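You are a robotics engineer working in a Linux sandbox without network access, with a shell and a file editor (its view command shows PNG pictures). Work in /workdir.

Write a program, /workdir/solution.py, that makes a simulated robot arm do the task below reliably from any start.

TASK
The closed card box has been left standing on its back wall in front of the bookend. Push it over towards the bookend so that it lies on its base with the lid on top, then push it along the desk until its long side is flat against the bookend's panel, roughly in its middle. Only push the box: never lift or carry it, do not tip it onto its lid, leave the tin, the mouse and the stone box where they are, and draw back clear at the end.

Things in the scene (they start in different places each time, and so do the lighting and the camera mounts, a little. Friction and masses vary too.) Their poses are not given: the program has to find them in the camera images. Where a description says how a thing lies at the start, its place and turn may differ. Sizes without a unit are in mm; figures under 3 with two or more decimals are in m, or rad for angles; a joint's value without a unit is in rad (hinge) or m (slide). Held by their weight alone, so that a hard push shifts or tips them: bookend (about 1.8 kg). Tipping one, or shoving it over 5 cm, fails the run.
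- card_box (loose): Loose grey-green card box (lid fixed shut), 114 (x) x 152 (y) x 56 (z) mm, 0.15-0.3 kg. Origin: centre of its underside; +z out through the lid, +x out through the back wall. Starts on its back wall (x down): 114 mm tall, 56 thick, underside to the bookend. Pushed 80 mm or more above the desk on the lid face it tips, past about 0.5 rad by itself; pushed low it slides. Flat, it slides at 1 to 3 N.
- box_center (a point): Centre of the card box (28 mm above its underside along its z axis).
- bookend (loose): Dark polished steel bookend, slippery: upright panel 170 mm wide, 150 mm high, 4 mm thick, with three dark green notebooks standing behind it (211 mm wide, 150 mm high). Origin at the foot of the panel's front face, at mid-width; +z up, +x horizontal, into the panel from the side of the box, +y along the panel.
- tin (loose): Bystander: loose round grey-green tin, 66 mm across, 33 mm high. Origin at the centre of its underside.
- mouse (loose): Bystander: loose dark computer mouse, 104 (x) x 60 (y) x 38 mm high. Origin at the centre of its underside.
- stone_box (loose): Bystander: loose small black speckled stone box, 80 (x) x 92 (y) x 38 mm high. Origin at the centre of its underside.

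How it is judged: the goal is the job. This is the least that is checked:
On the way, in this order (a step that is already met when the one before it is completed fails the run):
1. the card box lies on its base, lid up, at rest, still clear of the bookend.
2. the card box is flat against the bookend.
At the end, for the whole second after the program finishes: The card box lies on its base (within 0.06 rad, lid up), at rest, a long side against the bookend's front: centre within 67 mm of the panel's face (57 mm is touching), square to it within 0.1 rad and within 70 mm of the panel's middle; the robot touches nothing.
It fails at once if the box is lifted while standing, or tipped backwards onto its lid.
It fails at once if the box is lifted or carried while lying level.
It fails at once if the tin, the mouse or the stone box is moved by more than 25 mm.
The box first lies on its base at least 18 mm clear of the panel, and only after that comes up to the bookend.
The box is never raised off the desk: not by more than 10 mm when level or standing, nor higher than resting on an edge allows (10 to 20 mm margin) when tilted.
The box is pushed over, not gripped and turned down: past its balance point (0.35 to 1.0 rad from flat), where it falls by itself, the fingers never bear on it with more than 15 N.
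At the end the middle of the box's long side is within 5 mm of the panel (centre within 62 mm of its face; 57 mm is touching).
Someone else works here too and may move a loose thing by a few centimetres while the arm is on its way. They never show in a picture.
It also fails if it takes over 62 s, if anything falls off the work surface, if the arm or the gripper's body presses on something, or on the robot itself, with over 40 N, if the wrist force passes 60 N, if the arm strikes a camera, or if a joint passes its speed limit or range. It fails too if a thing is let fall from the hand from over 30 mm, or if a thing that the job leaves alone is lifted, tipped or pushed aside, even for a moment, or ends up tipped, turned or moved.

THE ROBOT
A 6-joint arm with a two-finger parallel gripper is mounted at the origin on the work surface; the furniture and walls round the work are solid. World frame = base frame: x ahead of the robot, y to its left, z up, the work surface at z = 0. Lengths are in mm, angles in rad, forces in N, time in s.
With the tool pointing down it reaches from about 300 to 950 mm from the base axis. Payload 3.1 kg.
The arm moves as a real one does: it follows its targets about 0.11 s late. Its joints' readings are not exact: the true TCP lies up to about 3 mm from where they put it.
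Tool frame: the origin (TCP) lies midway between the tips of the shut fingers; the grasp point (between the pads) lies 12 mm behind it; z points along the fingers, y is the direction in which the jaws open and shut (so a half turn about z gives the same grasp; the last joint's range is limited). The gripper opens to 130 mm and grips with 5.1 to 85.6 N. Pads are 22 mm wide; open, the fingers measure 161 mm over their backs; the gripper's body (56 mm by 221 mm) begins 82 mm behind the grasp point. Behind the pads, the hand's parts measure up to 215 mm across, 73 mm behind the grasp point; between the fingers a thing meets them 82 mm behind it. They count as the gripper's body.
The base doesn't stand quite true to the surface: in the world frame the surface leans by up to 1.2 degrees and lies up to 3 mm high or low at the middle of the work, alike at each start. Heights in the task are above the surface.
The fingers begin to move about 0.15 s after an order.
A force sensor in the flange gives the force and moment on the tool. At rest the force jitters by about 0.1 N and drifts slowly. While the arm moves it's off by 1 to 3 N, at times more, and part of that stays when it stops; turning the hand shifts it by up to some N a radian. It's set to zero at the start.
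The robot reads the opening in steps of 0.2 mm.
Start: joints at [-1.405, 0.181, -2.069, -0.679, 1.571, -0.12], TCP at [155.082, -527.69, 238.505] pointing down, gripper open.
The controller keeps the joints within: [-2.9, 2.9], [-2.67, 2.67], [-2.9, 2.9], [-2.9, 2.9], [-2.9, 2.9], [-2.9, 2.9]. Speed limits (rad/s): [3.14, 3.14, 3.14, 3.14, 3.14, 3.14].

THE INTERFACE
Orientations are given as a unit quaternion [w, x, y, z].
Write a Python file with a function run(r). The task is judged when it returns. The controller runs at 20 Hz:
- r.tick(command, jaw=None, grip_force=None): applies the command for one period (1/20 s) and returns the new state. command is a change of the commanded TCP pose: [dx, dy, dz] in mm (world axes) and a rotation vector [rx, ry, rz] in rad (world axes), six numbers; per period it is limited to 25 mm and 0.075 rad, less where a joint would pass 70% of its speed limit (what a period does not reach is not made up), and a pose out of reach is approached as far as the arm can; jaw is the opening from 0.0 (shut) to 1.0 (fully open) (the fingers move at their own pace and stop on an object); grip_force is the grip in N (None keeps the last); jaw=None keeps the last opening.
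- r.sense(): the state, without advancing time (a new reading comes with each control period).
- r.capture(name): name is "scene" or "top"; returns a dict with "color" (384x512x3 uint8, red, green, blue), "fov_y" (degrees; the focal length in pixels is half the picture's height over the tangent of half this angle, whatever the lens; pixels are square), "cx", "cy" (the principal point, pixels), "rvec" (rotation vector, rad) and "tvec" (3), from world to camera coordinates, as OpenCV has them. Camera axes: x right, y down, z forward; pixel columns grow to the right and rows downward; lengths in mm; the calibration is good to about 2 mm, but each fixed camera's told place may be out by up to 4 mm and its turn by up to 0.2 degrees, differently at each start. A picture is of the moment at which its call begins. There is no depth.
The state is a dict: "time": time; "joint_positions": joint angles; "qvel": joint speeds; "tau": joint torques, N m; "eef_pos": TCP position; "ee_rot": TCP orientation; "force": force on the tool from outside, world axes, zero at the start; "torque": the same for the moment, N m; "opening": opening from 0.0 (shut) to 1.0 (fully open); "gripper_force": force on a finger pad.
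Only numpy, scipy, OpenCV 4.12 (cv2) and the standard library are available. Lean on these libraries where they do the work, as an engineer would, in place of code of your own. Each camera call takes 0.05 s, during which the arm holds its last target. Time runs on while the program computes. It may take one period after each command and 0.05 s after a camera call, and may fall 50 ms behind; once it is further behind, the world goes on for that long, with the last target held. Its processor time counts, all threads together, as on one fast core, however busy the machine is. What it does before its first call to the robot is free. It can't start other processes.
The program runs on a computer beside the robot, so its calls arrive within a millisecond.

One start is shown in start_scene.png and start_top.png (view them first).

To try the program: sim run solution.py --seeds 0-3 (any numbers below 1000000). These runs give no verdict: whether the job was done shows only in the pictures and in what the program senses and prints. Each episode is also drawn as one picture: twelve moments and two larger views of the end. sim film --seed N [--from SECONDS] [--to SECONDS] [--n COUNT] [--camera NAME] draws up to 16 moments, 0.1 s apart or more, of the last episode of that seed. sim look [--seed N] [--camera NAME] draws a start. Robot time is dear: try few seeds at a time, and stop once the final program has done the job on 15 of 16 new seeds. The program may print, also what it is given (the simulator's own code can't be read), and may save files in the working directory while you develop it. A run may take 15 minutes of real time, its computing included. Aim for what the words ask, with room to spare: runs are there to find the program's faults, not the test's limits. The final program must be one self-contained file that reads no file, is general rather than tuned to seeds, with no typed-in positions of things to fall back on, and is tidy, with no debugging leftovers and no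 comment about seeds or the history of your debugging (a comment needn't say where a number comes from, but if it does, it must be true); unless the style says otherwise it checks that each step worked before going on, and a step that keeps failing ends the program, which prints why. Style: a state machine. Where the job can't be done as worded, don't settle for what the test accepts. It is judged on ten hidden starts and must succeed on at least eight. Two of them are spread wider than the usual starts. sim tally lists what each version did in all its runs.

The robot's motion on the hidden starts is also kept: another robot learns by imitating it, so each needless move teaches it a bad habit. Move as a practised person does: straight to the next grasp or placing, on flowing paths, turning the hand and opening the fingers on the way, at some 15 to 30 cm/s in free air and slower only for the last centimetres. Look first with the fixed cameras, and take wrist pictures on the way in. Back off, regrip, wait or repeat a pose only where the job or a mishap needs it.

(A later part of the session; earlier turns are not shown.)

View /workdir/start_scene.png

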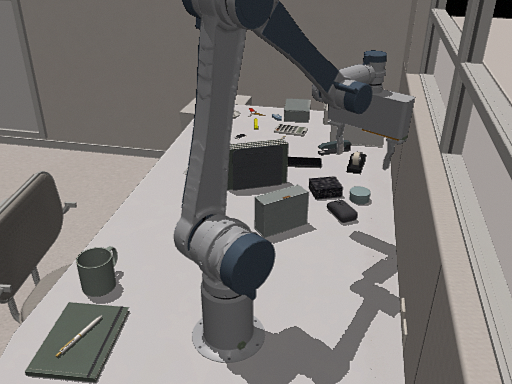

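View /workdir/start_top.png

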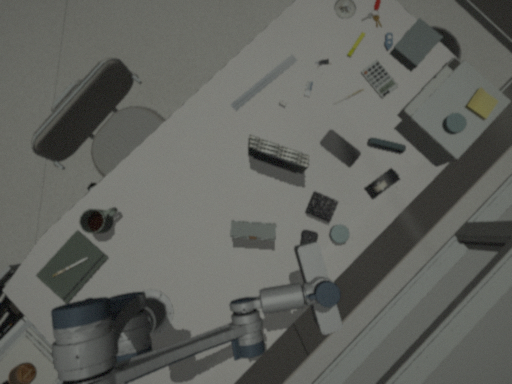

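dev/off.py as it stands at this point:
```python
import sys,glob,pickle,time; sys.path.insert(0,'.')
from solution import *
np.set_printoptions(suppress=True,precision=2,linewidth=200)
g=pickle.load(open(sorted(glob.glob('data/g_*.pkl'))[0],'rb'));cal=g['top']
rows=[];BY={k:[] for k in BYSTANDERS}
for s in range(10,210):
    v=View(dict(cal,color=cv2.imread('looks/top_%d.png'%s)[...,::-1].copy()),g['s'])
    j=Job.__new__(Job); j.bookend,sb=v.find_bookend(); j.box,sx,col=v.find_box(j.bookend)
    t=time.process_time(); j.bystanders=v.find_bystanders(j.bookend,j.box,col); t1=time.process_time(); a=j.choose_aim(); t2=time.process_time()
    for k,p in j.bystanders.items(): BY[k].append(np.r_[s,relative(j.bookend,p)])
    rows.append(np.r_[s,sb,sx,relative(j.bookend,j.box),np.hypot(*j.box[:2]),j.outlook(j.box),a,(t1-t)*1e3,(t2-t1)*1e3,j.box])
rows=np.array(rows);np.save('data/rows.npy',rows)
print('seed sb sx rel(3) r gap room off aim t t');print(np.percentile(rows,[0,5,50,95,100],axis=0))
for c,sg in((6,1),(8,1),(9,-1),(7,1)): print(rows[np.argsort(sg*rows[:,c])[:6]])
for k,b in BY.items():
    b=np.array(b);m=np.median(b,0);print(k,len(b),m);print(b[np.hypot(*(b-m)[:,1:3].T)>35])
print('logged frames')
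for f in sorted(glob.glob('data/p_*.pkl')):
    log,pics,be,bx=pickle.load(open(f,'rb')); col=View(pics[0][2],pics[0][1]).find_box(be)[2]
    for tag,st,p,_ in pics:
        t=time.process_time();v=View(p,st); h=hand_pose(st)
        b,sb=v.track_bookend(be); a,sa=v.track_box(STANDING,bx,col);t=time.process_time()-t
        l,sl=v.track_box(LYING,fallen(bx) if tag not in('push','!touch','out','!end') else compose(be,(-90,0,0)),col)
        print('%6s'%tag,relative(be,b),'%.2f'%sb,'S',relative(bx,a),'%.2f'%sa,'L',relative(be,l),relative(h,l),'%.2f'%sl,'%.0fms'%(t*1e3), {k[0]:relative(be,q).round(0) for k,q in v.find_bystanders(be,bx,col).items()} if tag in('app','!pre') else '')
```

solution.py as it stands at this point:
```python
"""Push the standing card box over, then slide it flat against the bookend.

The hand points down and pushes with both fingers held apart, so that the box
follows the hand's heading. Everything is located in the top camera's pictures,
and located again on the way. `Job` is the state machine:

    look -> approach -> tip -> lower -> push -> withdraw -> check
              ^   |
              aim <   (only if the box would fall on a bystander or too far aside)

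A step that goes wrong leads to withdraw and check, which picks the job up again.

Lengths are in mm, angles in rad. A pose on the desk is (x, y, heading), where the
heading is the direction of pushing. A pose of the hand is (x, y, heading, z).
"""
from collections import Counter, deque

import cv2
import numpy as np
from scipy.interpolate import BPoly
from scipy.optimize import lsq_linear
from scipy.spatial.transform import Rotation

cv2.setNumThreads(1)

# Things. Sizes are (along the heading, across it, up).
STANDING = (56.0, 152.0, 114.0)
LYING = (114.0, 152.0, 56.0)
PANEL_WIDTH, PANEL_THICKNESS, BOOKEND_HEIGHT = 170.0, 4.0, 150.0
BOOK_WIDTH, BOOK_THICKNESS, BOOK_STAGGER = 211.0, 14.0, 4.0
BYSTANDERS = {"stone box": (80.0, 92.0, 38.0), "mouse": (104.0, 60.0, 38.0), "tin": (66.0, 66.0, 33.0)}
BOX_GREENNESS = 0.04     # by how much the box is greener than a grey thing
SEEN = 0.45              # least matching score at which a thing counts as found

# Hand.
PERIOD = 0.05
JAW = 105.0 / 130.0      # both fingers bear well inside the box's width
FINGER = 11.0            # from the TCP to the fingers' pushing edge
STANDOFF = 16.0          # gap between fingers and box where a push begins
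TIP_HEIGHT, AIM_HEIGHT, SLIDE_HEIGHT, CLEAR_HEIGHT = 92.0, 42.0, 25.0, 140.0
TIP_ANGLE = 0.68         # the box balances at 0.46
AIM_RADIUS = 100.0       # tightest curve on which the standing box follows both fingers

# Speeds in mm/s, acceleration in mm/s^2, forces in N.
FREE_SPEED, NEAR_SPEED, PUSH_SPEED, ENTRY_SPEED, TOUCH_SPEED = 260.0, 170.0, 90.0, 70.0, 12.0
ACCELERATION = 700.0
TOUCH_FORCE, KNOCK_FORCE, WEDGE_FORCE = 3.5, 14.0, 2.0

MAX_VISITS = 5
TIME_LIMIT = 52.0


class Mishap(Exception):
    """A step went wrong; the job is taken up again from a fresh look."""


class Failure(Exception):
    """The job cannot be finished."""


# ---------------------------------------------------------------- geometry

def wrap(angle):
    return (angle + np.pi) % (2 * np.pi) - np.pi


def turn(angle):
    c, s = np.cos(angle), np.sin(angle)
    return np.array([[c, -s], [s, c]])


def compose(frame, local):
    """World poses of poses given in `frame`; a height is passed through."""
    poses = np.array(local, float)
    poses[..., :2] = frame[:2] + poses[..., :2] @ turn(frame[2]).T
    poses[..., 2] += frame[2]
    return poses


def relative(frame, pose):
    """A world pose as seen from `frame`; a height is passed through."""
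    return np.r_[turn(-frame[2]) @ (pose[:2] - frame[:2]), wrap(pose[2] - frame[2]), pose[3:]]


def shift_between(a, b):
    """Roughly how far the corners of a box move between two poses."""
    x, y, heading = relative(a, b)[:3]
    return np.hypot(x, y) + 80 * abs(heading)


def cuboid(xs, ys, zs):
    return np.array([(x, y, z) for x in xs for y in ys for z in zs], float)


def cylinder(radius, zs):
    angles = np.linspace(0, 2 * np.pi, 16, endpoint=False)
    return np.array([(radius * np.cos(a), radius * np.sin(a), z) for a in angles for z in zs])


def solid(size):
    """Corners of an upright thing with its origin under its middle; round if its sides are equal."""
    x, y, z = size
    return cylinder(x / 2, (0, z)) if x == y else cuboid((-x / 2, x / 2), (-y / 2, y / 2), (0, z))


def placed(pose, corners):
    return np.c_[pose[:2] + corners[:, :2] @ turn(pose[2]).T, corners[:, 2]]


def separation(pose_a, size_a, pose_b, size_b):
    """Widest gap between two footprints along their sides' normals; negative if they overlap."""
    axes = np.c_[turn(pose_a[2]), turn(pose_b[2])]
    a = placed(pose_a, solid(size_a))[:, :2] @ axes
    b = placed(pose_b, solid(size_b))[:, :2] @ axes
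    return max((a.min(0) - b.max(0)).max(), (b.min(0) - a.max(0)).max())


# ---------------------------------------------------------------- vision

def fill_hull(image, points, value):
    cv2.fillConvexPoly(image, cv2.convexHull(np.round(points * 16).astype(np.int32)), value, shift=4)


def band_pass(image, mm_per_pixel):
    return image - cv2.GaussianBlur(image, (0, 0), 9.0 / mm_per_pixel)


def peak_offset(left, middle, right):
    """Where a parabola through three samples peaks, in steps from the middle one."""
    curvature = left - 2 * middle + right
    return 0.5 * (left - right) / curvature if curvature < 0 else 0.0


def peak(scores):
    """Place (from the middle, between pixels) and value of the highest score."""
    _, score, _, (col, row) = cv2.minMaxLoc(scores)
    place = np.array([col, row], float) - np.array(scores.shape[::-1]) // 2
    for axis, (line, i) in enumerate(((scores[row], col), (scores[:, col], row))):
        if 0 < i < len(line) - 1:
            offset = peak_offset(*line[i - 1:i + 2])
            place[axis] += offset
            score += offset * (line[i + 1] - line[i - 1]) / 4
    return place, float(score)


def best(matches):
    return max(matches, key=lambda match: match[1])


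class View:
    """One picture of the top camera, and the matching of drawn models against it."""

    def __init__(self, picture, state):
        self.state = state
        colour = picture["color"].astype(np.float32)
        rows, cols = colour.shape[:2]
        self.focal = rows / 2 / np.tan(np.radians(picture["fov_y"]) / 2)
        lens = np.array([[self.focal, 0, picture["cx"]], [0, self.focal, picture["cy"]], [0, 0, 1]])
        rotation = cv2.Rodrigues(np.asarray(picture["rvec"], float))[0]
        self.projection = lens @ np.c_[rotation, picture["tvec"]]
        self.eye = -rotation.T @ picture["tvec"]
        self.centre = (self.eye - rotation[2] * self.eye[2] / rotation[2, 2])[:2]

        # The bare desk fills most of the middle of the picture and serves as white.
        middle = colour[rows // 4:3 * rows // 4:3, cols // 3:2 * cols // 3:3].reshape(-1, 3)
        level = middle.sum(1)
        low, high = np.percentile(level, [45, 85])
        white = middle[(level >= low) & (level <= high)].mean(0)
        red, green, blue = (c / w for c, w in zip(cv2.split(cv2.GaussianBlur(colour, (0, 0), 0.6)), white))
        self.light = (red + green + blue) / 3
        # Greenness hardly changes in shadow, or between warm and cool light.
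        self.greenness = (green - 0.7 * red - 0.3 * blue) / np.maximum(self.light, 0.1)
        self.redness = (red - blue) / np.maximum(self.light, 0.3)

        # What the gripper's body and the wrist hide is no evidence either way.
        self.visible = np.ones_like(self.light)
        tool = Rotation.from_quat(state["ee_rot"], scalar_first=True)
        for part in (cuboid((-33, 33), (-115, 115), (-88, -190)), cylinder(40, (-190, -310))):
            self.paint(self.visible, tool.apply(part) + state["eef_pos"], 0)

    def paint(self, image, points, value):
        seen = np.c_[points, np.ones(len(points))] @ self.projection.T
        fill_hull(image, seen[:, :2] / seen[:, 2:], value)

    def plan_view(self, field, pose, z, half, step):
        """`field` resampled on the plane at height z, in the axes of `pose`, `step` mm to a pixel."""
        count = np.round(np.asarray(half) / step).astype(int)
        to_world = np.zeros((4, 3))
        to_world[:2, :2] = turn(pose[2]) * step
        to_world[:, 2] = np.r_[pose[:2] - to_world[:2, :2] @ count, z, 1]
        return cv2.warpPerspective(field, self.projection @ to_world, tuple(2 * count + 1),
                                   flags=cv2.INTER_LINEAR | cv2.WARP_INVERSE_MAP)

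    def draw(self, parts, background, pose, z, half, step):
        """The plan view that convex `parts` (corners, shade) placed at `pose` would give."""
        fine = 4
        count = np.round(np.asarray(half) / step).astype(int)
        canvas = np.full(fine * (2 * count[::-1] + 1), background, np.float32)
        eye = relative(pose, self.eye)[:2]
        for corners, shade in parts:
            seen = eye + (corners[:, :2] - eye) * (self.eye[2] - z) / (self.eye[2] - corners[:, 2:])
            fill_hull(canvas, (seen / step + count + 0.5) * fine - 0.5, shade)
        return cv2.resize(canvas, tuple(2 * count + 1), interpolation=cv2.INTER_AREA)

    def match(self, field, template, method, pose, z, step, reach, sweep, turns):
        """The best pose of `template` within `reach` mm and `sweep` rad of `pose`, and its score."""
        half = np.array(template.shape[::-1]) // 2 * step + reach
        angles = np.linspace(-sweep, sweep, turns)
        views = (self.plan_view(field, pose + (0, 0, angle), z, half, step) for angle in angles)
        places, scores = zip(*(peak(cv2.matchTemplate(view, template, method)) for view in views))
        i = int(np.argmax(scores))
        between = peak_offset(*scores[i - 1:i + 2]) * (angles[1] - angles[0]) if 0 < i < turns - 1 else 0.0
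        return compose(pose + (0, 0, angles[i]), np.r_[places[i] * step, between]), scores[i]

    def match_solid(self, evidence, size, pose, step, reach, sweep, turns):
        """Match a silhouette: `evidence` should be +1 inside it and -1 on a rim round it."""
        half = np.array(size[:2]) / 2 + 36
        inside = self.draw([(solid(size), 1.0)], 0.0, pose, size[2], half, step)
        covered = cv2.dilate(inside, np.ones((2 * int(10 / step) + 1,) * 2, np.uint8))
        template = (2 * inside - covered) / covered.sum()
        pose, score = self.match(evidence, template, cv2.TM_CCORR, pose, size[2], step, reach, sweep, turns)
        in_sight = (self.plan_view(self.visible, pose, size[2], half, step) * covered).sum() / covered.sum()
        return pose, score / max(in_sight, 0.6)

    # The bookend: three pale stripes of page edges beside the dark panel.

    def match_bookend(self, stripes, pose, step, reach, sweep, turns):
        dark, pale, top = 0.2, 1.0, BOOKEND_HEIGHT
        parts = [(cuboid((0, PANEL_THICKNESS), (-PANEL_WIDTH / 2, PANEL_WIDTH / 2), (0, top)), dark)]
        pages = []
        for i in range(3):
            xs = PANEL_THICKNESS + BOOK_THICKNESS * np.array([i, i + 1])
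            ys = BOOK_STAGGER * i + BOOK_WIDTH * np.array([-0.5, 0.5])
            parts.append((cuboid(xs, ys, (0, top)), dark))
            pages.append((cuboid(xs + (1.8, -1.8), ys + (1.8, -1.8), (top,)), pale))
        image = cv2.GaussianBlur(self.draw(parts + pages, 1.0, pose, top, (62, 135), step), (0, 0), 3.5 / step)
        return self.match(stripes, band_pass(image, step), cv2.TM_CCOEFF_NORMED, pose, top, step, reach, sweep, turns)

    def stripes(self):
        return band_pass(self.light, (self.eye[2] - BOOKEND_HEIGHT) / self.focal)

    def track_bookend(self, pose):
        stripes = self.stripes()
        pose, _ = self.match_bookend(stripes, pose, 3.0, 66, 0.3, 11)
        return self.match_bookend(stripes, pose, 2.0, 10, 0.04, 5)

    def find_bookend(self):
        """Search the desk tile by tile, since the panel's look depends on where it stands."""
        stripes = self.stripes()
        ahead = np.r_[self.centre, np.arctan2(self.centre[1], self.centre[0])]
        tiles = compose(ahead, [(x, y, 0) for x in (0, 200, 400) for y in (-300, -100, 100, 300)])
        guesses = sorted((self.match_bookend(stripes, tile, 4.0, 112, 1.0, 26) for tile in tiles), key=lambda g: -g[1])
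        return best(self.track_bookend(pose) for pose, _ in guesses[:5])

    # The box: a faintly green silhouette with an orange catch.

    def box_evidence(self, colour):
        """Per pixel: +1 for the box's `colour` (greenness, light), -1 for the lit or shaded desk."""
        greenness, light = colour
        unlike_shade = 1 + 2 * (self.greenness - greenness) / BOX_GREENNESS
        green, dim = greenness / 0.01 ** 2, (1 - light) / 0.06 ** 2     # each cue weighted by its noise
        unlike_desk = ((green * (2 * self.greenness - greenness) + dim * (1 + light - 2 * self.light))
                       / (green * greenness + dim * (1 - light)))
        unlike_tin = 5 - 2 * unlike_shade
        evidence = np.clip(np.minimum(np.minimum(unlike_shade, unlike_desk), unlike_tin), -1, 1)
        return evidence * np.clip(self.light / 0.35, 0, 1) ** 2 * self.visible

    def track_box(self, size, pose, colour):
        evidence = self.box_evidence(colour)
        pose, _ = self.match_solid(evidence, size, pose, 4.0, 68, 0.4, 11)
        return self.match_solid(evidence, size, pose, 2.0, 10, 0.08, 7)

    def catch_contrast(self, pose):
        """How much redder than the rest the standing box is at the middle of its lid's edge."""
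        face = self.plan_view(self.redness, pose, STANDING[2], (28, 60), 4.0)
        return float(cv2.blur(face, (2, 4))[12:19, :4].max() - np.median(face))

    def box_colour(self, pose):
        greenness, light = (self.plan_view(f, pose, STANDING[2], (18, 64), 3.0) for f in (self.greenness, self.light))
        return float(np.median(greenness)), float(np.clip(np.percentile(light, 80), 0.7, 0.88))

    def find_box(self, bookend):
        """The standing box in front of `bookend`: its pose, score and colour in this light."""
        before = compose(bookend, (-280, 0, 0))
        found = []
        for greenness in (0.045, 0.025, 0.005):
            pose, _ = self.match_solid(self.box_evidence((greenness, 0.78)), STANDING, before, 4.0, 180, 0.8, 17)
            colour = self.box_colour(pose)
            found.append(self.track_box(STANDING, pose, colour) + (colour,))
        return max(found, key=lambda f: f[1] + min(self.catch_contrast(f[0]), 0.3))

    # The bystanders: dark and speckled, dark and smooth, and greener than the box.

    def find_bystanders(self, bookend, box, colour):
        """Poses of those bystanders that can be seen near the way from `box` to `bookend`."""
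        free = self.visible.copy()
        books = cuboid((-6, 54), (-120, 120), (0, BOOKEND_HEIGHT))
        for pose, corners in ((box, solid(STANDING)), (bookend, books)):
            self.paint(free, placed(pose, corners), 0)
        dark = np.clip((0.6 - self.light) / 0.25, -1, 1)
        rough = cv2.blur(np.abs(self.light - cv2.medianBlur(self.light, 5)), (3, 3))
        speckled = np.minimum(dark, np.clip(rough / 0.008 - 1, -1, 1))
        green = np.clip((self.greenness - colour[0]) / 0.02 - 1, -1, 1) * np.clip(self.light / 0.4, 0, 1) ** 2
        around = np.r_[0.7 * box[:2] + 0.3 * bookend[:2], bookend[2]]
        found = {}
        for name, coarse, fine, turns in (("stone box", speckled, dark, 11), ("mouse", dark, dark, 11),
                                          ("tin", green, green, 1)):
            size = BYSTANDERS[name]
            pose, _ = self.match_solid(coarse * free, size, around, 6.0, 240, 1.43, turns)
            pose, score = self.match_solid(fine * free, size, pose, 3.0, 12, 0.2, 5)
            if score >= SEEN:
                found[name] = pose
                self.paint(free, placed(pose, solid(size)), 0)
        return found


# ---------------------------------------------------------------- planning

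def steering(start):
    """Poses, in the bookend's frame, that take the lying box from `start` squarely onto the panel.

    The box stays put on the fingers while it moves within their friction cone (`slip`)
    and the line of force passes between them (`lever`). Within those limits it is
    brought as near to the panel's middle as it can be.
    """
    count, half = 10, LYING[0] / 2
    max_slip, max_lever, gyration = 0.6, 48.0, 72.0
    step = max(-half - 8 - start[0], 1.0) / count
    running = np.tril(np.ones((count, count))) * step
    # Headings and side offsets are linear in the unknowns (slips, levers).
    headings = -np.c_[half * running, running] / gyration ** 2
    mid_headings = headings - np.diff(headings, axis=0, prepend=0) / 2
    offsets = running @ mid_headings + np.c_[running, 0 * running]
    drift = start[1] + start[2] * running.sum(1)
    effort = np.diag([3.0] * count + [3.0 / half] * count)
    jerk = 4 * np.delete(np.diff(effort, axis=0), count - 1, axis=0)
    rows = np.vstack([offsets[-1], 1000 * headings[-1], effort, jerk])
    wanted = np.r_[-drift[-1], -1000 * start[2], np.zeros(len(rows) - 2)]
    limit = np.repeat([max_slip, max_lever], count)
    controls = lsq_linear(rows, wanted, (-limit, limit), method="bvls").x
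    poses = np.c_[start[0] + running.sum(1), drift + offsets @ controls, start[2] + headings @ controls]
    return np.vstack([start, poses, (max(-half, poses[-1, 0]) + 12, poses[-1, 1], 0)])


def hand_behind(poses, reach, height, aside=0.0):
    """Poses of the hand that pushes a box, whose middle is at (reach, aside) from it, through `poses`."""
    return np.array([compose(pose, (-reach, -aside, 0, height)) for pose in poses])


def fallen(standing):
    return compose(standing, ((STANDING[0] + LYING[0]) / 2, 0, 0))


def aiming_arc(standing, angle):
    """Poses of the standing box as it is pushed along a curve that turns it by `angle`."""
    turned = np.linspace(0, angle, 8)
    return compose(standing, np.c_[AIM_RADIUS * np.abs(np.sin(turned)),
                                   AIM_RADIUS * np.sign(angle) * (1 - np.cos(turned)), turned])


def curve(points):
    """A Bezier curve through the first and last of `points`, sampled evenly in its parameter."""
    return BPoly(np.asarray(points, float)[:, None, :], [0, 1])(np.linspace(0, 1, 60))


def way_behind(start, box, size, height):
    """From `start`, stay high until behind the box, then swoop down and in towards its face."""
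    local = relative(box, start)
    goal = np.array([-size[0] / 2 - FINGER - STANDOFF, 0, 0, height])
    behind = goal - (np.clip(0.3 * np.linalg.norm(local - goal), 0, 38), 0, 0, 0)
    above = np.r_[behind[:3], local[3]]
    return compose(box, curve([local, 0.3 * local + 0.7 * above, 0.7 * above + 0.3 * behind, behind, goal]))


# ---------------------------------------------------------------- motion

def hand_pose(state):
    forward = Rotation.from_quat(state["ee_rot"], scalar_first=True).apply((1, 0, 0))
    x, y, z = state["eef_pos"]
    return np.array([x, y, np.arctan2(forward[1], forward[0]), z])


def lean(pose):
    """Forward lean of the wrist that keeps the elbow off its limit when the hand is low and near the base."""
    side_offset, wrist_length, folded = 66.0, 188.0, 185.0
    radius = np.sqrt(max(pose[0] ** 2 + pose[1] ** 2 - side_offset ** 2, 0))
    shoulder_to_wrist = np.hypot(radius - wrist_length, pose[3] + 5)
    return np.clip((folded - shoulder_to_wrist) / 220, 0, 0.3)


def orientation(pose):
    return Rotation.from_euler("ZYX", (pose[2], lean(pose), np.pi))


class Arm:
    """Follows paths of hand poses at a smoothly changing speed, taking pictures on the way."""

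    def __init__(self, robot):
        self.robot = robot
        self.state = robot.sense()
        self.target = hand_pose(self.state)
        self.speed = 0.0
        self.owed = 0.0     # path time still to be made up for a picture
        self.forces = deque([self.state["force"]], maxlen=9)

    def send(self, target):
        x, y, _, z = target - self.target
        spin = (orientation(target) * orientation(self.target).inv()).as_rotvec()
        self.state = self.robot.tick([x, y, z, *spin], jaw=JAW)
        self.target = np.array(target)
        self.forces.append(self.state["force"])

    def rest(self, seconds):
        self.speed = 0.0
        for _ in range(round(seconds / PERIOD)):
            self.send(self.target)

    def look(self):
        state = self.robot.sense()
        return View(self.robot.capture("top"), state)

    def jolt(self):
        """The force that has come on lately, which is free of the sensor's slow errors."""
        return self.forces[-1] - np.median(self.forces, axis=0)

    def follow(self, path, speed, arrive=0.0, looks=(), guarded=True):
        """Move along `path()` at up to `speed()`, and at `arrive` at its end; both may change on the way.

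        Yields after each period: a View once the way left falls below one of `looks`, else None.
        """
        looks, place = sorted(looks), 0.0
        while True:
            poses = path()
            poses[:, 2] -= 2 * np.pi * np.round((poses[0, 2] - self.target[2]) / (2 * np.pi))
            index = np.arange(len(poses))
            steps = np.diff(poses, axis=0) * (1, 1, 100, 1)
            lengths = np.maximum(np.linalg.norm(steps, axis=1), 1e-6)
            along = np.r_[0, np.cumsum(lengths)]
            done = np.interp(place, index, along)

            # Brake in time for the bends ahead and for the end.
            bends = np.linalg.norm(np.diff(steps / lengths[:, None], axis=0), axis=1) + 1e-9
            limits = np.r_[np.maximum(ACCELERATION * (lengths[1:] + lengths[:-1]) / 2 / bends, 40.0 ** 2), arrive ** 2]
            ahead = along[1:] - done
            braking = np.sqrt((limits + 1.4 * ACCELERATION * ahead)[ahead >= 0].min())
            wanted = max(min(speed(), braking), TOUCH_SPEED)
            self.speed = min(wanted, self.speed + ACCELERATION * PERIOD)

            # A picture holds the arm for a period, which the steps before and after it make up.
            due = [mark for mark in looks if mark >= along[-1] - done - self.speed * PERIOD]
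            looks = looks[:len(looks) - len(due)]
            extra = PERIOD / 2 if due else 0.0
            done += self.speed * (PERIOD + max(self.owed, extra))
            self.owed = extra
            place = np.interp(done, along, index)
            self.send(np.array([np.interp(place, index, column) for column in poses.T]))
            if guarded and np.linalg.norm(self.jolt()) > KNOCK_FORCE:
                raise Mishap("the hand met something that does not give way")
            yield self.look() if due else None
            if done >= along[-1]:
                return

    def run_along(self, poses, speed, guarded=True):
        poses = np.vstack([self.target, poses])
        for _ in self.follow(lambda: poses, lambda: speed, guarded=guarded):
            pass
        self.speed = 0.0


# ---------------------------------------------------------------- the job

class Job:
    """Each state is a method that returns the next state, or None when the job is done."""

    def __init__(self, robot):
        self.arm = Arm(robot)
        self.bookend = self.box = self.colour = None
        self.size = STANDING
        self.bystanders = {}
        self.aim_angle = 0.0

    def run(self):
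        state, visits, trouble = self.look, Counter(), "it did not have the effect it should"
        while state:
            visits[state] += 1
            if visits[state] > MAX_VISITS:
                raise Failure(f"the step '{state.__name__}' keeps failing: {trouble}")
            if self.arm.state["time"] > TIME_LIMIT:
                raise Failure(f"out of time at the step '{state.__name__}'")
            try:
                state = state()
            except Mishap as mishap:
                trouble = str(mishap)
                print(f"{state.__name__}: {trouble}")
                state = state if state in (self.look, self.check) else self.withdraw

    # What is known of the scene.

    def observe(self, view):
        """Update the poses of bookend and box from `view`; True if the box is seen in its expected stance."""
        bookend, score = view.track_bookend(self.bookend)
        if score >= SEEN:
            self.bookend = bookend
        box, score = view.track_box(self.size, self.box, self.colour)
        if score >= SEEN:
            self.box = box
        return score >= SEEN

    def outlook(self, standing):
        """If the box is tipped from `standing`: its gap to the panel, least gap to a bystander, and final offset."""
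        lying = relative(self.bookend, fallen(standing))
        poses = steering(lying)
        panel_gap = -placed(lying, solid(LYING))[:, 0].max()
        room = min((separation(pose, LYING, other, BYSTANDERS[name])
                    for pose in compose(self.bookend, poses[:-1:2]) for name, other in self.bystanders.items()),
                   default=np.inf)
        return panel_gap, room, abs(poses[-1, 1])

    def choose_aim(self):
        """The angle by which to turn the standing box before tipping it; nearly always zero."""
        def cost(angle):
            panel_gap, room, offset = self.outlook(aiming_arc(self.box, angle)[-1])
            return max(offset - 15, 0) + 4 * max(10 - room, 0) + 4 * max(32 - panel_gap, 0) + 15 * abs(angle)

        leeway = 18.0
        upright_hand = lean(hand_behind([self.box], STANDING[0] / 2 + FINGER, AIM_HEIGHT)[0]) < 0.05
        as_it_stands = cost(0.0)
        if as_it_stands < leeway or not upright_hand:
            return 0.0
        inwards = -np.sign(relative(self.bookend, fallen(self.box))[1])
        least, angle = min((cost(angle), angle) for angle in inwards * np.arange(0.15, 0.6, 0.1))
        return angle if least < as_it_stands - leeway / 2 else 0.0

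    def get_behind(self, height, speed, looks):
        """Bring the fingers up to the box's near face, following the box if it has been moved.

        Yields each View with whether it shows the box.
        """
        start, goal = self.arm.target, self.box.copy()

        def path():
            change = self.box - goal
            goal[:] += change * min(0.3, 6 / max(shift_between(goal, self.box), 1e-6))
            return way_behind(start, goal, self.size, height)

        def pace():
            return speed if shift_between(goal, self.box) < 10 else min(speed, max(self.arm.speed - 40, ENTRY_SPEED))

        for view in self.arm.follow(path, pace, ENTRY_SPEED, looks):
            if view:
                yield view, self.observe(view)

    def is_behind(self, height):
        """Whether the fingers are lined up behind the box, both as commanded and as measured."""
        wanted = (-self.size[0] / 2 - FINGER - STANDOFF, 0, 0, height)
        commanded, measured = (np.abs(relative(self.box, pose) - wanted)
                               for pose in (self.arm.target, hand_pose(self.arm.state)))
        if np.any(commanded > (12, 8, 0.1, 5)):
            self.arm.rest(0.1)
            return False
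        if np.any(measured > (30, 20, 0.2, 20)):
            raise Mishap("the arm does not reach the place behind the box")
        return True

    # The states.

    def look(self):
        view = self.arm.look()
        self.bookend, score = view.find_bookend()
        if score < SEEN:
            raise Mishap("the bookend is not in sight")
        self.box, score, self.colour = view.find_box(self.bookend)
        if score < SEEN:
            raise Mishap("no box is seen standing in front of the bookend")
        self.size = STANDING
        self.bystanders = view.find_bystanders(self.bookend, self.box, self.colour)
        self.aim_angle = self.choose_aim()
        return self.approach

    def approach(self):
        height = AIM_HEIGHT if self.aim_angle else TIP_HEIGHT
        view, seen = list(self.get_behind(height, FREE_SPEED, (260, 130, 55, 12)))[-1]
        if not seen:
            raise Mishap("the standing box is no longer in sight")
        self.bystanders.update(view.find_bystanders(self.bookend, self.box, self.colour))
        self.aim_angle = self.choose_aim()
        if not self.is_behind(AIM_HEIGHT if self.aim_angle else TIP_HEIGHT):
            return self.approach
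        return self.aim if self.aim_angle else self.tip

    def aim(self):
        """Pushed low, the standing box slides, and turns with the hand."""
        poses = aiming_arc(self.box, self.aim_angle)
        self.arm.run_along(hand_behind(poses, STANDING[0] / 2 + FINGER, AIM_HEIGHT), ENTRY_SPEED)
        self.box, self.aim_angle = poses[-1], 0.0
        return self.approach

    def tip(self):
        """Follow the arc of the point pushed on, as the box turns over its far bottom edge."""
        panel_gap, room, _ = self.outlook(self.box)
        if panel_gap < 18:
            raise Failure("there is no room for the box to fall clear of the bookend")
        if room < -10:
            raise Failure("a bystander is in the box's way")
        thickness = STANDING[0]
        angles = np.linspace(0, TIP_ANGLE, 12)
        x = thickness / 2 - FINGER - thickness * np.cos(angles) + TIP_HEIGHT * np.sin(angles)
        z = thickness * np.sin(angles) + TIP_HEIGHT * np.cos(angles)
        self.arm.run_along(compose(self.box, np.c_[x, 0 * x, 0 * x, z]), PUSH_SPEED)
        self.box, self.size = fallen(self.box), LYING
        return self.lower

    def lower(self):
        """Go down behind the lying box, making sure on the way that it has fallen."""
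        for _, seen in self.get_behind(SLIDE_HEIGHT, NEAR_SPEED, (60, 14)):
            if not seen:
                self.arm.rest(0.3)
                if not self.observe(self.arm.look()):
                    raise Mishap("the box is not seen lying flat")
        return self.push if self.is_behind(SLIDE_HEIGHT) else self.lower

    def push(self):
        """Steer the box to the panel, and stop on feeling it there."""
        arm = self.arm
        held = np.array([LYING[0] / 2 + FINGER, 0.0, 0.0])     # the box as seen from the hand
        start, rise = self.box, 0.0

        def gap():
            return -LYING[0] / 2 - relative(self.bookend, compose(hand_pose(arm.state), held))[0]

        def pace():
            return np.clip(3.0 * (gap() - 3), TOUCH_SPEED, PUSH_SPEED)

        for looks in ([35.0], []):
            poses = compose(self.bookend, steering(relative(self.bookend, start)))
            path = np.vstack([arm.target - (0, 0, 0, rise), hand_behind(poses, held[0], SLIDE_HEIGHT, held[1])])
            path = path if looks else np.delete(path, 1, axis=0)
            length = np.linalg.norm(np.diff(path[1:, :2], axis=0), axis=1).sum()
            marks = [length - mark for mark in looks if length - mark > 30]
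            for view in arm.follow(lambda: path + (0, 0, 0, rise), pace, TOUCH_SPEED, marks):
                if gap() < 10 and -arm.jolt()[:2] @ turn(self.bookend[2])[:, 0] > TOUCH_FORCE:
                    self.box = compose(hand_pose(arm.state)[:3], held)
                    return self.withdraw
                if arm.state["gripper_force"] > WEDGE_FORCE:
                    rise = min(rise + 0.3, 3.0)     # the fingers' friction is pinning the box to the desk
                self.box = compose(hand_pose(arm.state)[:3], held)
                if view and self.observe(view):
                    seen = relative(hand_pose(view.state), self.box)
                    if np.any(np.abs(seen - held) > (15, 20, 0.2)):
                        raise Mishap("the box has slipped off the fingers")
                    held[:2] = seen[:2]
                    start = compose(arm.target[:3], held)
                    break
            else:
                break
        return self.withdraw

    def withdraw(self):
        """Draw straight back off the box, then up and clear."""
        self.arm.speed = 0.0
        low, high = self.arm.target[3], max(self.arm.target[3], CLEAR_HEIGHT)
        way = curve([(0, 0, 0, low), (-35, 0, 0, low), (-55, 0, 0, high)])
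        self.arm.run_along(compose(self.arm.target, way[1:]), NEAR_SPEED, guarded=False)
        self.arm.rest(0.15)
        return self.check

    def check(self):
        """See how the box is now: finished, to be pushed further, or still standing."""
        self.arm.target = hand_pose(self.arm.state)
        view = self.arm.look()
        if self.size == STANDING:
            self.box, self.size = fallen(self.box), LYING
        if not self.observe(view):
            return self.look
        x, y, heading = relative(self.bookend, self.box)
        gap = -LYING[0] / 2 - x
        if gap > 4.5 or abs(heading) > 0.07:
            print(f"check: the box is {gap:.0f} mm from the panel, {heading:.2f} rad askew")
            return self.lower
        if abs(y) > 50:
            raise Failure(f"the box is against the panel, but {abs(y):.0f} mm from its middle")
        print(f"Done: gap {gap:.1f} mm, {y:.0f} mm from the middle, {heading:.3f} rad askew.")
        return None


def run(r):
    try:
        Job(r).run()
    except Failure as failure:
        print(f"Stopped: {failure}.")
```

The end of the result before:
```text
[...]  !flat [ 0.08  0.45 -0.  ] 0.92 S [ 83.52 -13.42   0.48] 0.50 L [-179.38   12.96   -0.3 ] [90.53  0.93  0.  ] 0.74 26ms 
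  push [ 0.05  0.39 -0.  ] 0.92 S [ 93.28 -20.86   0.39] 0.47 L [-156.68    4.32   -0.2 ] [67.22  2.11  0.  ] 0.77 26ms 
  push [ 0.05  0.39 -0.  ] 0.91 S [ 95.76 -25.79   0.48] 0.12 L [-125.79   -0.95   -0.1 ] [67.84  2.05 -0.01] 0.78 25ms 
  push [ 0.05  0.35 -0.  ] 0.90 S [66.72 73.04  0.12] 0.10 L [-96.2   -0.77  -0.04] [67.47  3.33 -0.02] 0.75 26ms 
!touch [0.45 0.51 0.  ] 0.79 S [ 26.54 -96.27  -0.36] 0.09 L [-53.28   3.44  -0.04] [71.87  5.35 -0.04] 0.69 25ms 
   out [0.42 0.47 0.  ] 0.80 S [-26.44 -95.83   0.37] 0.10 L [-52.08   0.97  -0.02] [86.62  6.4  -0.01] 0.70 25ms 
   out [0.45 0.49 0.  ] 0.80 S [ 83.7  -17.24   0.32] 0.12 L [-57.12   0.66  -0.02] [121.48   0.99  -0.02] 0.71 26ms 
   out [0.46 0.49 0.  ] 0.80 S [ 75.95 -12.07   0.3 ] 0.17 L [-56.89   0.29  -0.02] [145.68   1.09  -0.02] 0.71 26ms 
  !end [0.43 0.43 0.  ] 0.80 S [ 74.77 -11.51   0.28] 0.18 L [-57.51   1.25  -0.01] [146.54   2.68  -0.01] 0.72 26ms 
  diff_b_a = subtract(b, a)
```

```bash
cd /workdir; python3 - <<'E'
s=open('solution.py').read()
def rep(a,b):
    global s
    assert s.count(a)==1,(a,s.count(a)); s=s.replace(a,b)
rep("SEEN = 0.45              # least matching score at which a thing counts as found","SEEN, BOX_SEEN = 0.45, 0.38     # least matching scores at which a thing, and the box, count as found")
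rep("""    def track_box(self, size, pose, colour):
        evidence = self.box_evidence(colour)
""","""    def track_box(self, size, pose, colour, bookend):
        evidence = self.box_evidence(colour)
        self.paint(evidence, placed(bookend, bookend_block(0, LYING[2] + 10)), -1)
""")
rep("self.track_box(STANDING, pose, colour) +","self.track_box(STANDING, pose, colour, bookend) +")
rep("view.track_box(self.size, self.box, self.colour)\n        if score >= SEEN:\n            self.box = box\n        return score >= SEEN","view.track_box(self.size, self.box, self.colour, self.bookend)\n        if score >= BOX_SEEN:\n            self.box = box\n        return score >= BOX_SEEN")
rep("""        if score < SEEN:
            raise Mishap("no box""","""        if score < BOX_SEEN:
            raise Mishap("no box""")
rep("""def placed(pose""","""def bookend_block(margin, above):
    \"\"\"Corners of a block round the panel and notebooks, from the height `above` upwards.\"\"\"
    depth, half = PANEL_THICKNESS + 3 * BOOK_THICKNESS, BOOK_WIDTH / 2 + margin
    return cuboid((-margin, depth + margin), (-half, half), (above, BOOKEND_HEIGHT))


def placed(pose""")
rep("""        books = cuboid((-6, 54), (-120, 120), (0, BOOKEND_HEIGHT))
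        for pose, corners in ((box, solid(STANDING)), (bookend, books)):""","""        for pose, corners in ((box, solid(STANDING)), (bookend, bookend_block(10, 0))):""")
rep("(self.greenness - colour[0]) / 0.02 - 1, -1, 1)","(self.greenness - colour[0]) / 0.02, -1, 1)")
rep("0.7 * box[:2] + 0.3 * bookend[:2]","0.6 * box[:2] + 0.4 * bookend[:2]")
rep("size, around, 6.0, 240, 1.43, turns)","size, around, 6.0, (140, 290), 1.43, turns)")
rep("""        for _, seen in self.get_behind(SLIDE_HEIGHT, NEAR_SPEED, (60, 14)):
            if not seen:
                self.arm.rest(0.3)
                if not self.observe(self.arm.look()):
                    raise Mishap("the box is not seen lying flat")
""","""        expected = self.box

        def has_fallen(seen):
            return seen and relative(expected, self.box)[0] > -45

        for _, seen in self.get_behind(SLIDE_HEIGHT, NEAR_SPEED, (60, 14)):
            if not has_fallen(seen):
                self.box = expected
                self.arm.rest(0.3)
                if not has_fallen(self.observe(self.arm.look())):
                    raise Mishap("the box is not seen lying flat")
""")
open('solution.py','w').write(s)
s=open('dev/off.py').read().replace(",col)\n",",col,be)\n").replace("bx,col);","bx,col,be);").replace("j.box,col,be)","j.box,col)")
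open('dev/off.py','w').write(s)
E
python3 dev/off.py 2>&1| egrep -v "^ ?\[+ +[0-9]+\.[0-9]* +0\.[0-9]+ +0\.|app|down|push"
cat > dev/clr.py <<'E'
import sys; sys.path.insert(0,'.')
from solution import *
np.set_printoptions(suppress=True,precision=2,linewidth=200)
rows=np.load('data/rows.npy'); B=rows[:,-3:]; m=B.mean(0)
def clearance(path,box,size,half=80):
    out=[]
    for p in path:
        f=np.array([compose(p[:3],(x,y,0)) for x in(-11,11) for y in np.r_[np.linspace(52,half,4),-np.linspace(52,half,4)]])
        l=np.array([relative(box,q)[:2] for q in f]); d=np.maximum(np.abs(l)-np.array(size[:2])/2,0)
        out.append(np.hypot(np.linalg.norm(d,axis=1).min(),max(p[3]-size[2],0)))
    return np.array(out)
start=np.array([156,-527,-1.28,236.]);R=[]
for k in(1,1.5):
  R=[]
  for b in B:
    b=m+(b-m)*k; p=way_behind(start,b,STANDING,TIP_HEIGHT); c=clearance(p,b,STANDING)
    p2=way_behind(start,b,STANDING,AIM_HEIGHT); c2=clearance(p2,b,STANDING)
    R.append(np.r_[b,c[:50].min(),c2[:50].min(),np.hypot(p[:,0],p[:,1]).min(),max(lean(q) for q in p),np.linalg.norm(np.diff(p[:,[0,1,3]],axis=0),axis=1).sum()])
  R=np.array(R);print(np.percentile(R,[0,5,50,95,100],axis=0));print(R[np.argsort(R[:,3])[:3]])
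b=np.zeros(3);p=way_behind(np.array([-50,0,0,106.]),b,LYING,SLIDE_HEIGHT);print(np.c_[p,clearance(p,b,LYING)][::4])
E
python3 dev/clr.py
```

```text
numpy/lib/_function_base_impl.py:4671: RuntimeWarning: invalid value encountered in subtract
  diff_b_a = subtract(b, a)
numpy/_core/fromnumeric.py:3860: RuntimeWarning: Mean of empty slice.
  return _methods._mean(a, axis=axis, dtype=dtype,
numpy/_core/_methods.py:144: RuntimeWarning: invalid value encountered in scalar divide
  ret = ret.dtype.type(ret / rcount)
seed sb sx rel(3) r gap room off aim t t
stone box 197 [ 110.    -77.98 -208.55   -0.01]
[]
mouse 187 [ 110.   -239.36 -199.84    0.03]
[[  14.    113.91 -190.36    1.23]
 [  25.    130.16 -150.55    1.5 ]
 [  38.     92.34 -205.47    1.35]
 [  44.     55.9  -228.69    1.12]
 [  46.     55.94 -244.48    1.25]
 [  56.     62.57 -230.3     1.26]
 [  60.     29.09 -253.73    1.07]
 [  72.    121.2  -191.31    1.63]
 [  73.     35.65 -252.53    1.12]
 [  75.    119.87 -181.99    1.31]
 [  81.    115.26 -182.66    1.33]
 [  83.    131.49 -114.2     1.56]
 [  97.     69.4  -217.61    1.12]
 [  98.   -467.75   73.49   -1.23]
 [ 103.     67.01 -197.42    1.2 ]
 [ 111.    134.42 -207.01    1.54]
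 [ 117.    123.71 -180.07    1.52]
 [ 120.    107.56 -148.98    1.31]
 [ 142.     75.7  -230.7     1.27]
 [ 144.    157.13  -92.37   -1.45]
 [ 149.    121.84 -184.84    1.23]
 [ 152.    160.43  -97.97   -1.63]
 [ 163.     49.75 -225.04    1.26]
 [ 165.     69.34 -247.18    1.14]
 [ 195.    143.49  -89.84   -1.63]
 [ 196.     50.41 -263.56    1.15]
 [ 206.    140.58 -199.29    1.54]]
tin 0 nan
Traceback (most recent call last):
  File "/workdir/dev/off.py", line 16, in <module>
    b=np.array(b);m=np.median(b,0);print(k,len(b),m);print(b[np.hypot(*(b-m)[:,1:3].T)>35])
                                                                       ~~~~~^^^^^^^
IndexError: too many indices for array: array is 1-dimensional, but 2 were indexed
[[ 245.2  -395.42   -1.14   33.57   21.5   310.96    0.    261.87]
 [ 295.82 -365.57   -0.98   34.13   27.87  326.69    0.    294.96]
 [ 390.09 -206.99   -0.55   35.3    35.3   361.8     0.    468.81]
 [ 467.78  -56.99   -0.14   35.99   35.99  431.81    0.03  631.01]
 [ 512.47   -8.67    0.06   36.23   36.23  488.26    0.07  699.5 ]]
[[442.97 -37.56  -1.11  33.57  21.5  351.28   0.   671.64]
 [426.92 -28.49  -1.06  33.58  21.6  336.94   0.   671.03]
 [475.97 -52.41  -1.14  33.65  22.36 376.4    0.   674.77]]
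[[ 174.08 -489.66   -1.43   31.22   11.53  296.71    0.    181.25]
 [ 250.   -444.9    -1.19   33.44   20.12  317.05    0.    218.28]
 [ 391.41 -207.01   -0.55   35.3    35.3   372.59    0.    468.73]
 [ 507.95   17.98    0.07   36.19   36.19  484.14    0.07  712.88]
 [ 574.98   90.46    0.37   36.72   36.72  549.6     0.14  815.13]]
[[470.73  47.12  -1.38  31.22  11.53 357.38   0.   769.5 ]
 [520.23  24.86  -1.43  31.33  12.1  389.41   0.   774.41]
 [446.65  60.73  -1.31  31.53  11.83 338.45   0.   769.42]]
[[ -50.      0.      0.    106.     50.  ]
 [ -60.8     0.      0.    105.32   49.32]
 [ -70.31    0.      0.    103.27   47.33]
 [ -78.56    0.      0.     99.86   45.12]
 [ -85.58    0.      0.     95.16   42.92]
 [ -91.39    0.      0.     89.27   40.67]
 [ -96.01    0.      0.     82.36   38.46]
 [ -99.43    0.      0.     74.63   36.54]
 [-101.66    0.      0.     66.35   35.22]
 [-102.69    0.      0.     57.83   34.74]
 [-102.5     0.      0.     49.42   34.5 ]
 [-101.06    0.      0.     41.54   33.06]
 [ -98.35    0.      0.     34.63   30.35]
 [ -94.33    0.      0.     29.21   26.33]
 [ -88.96    0.      0.     25.83   20.96]]
```

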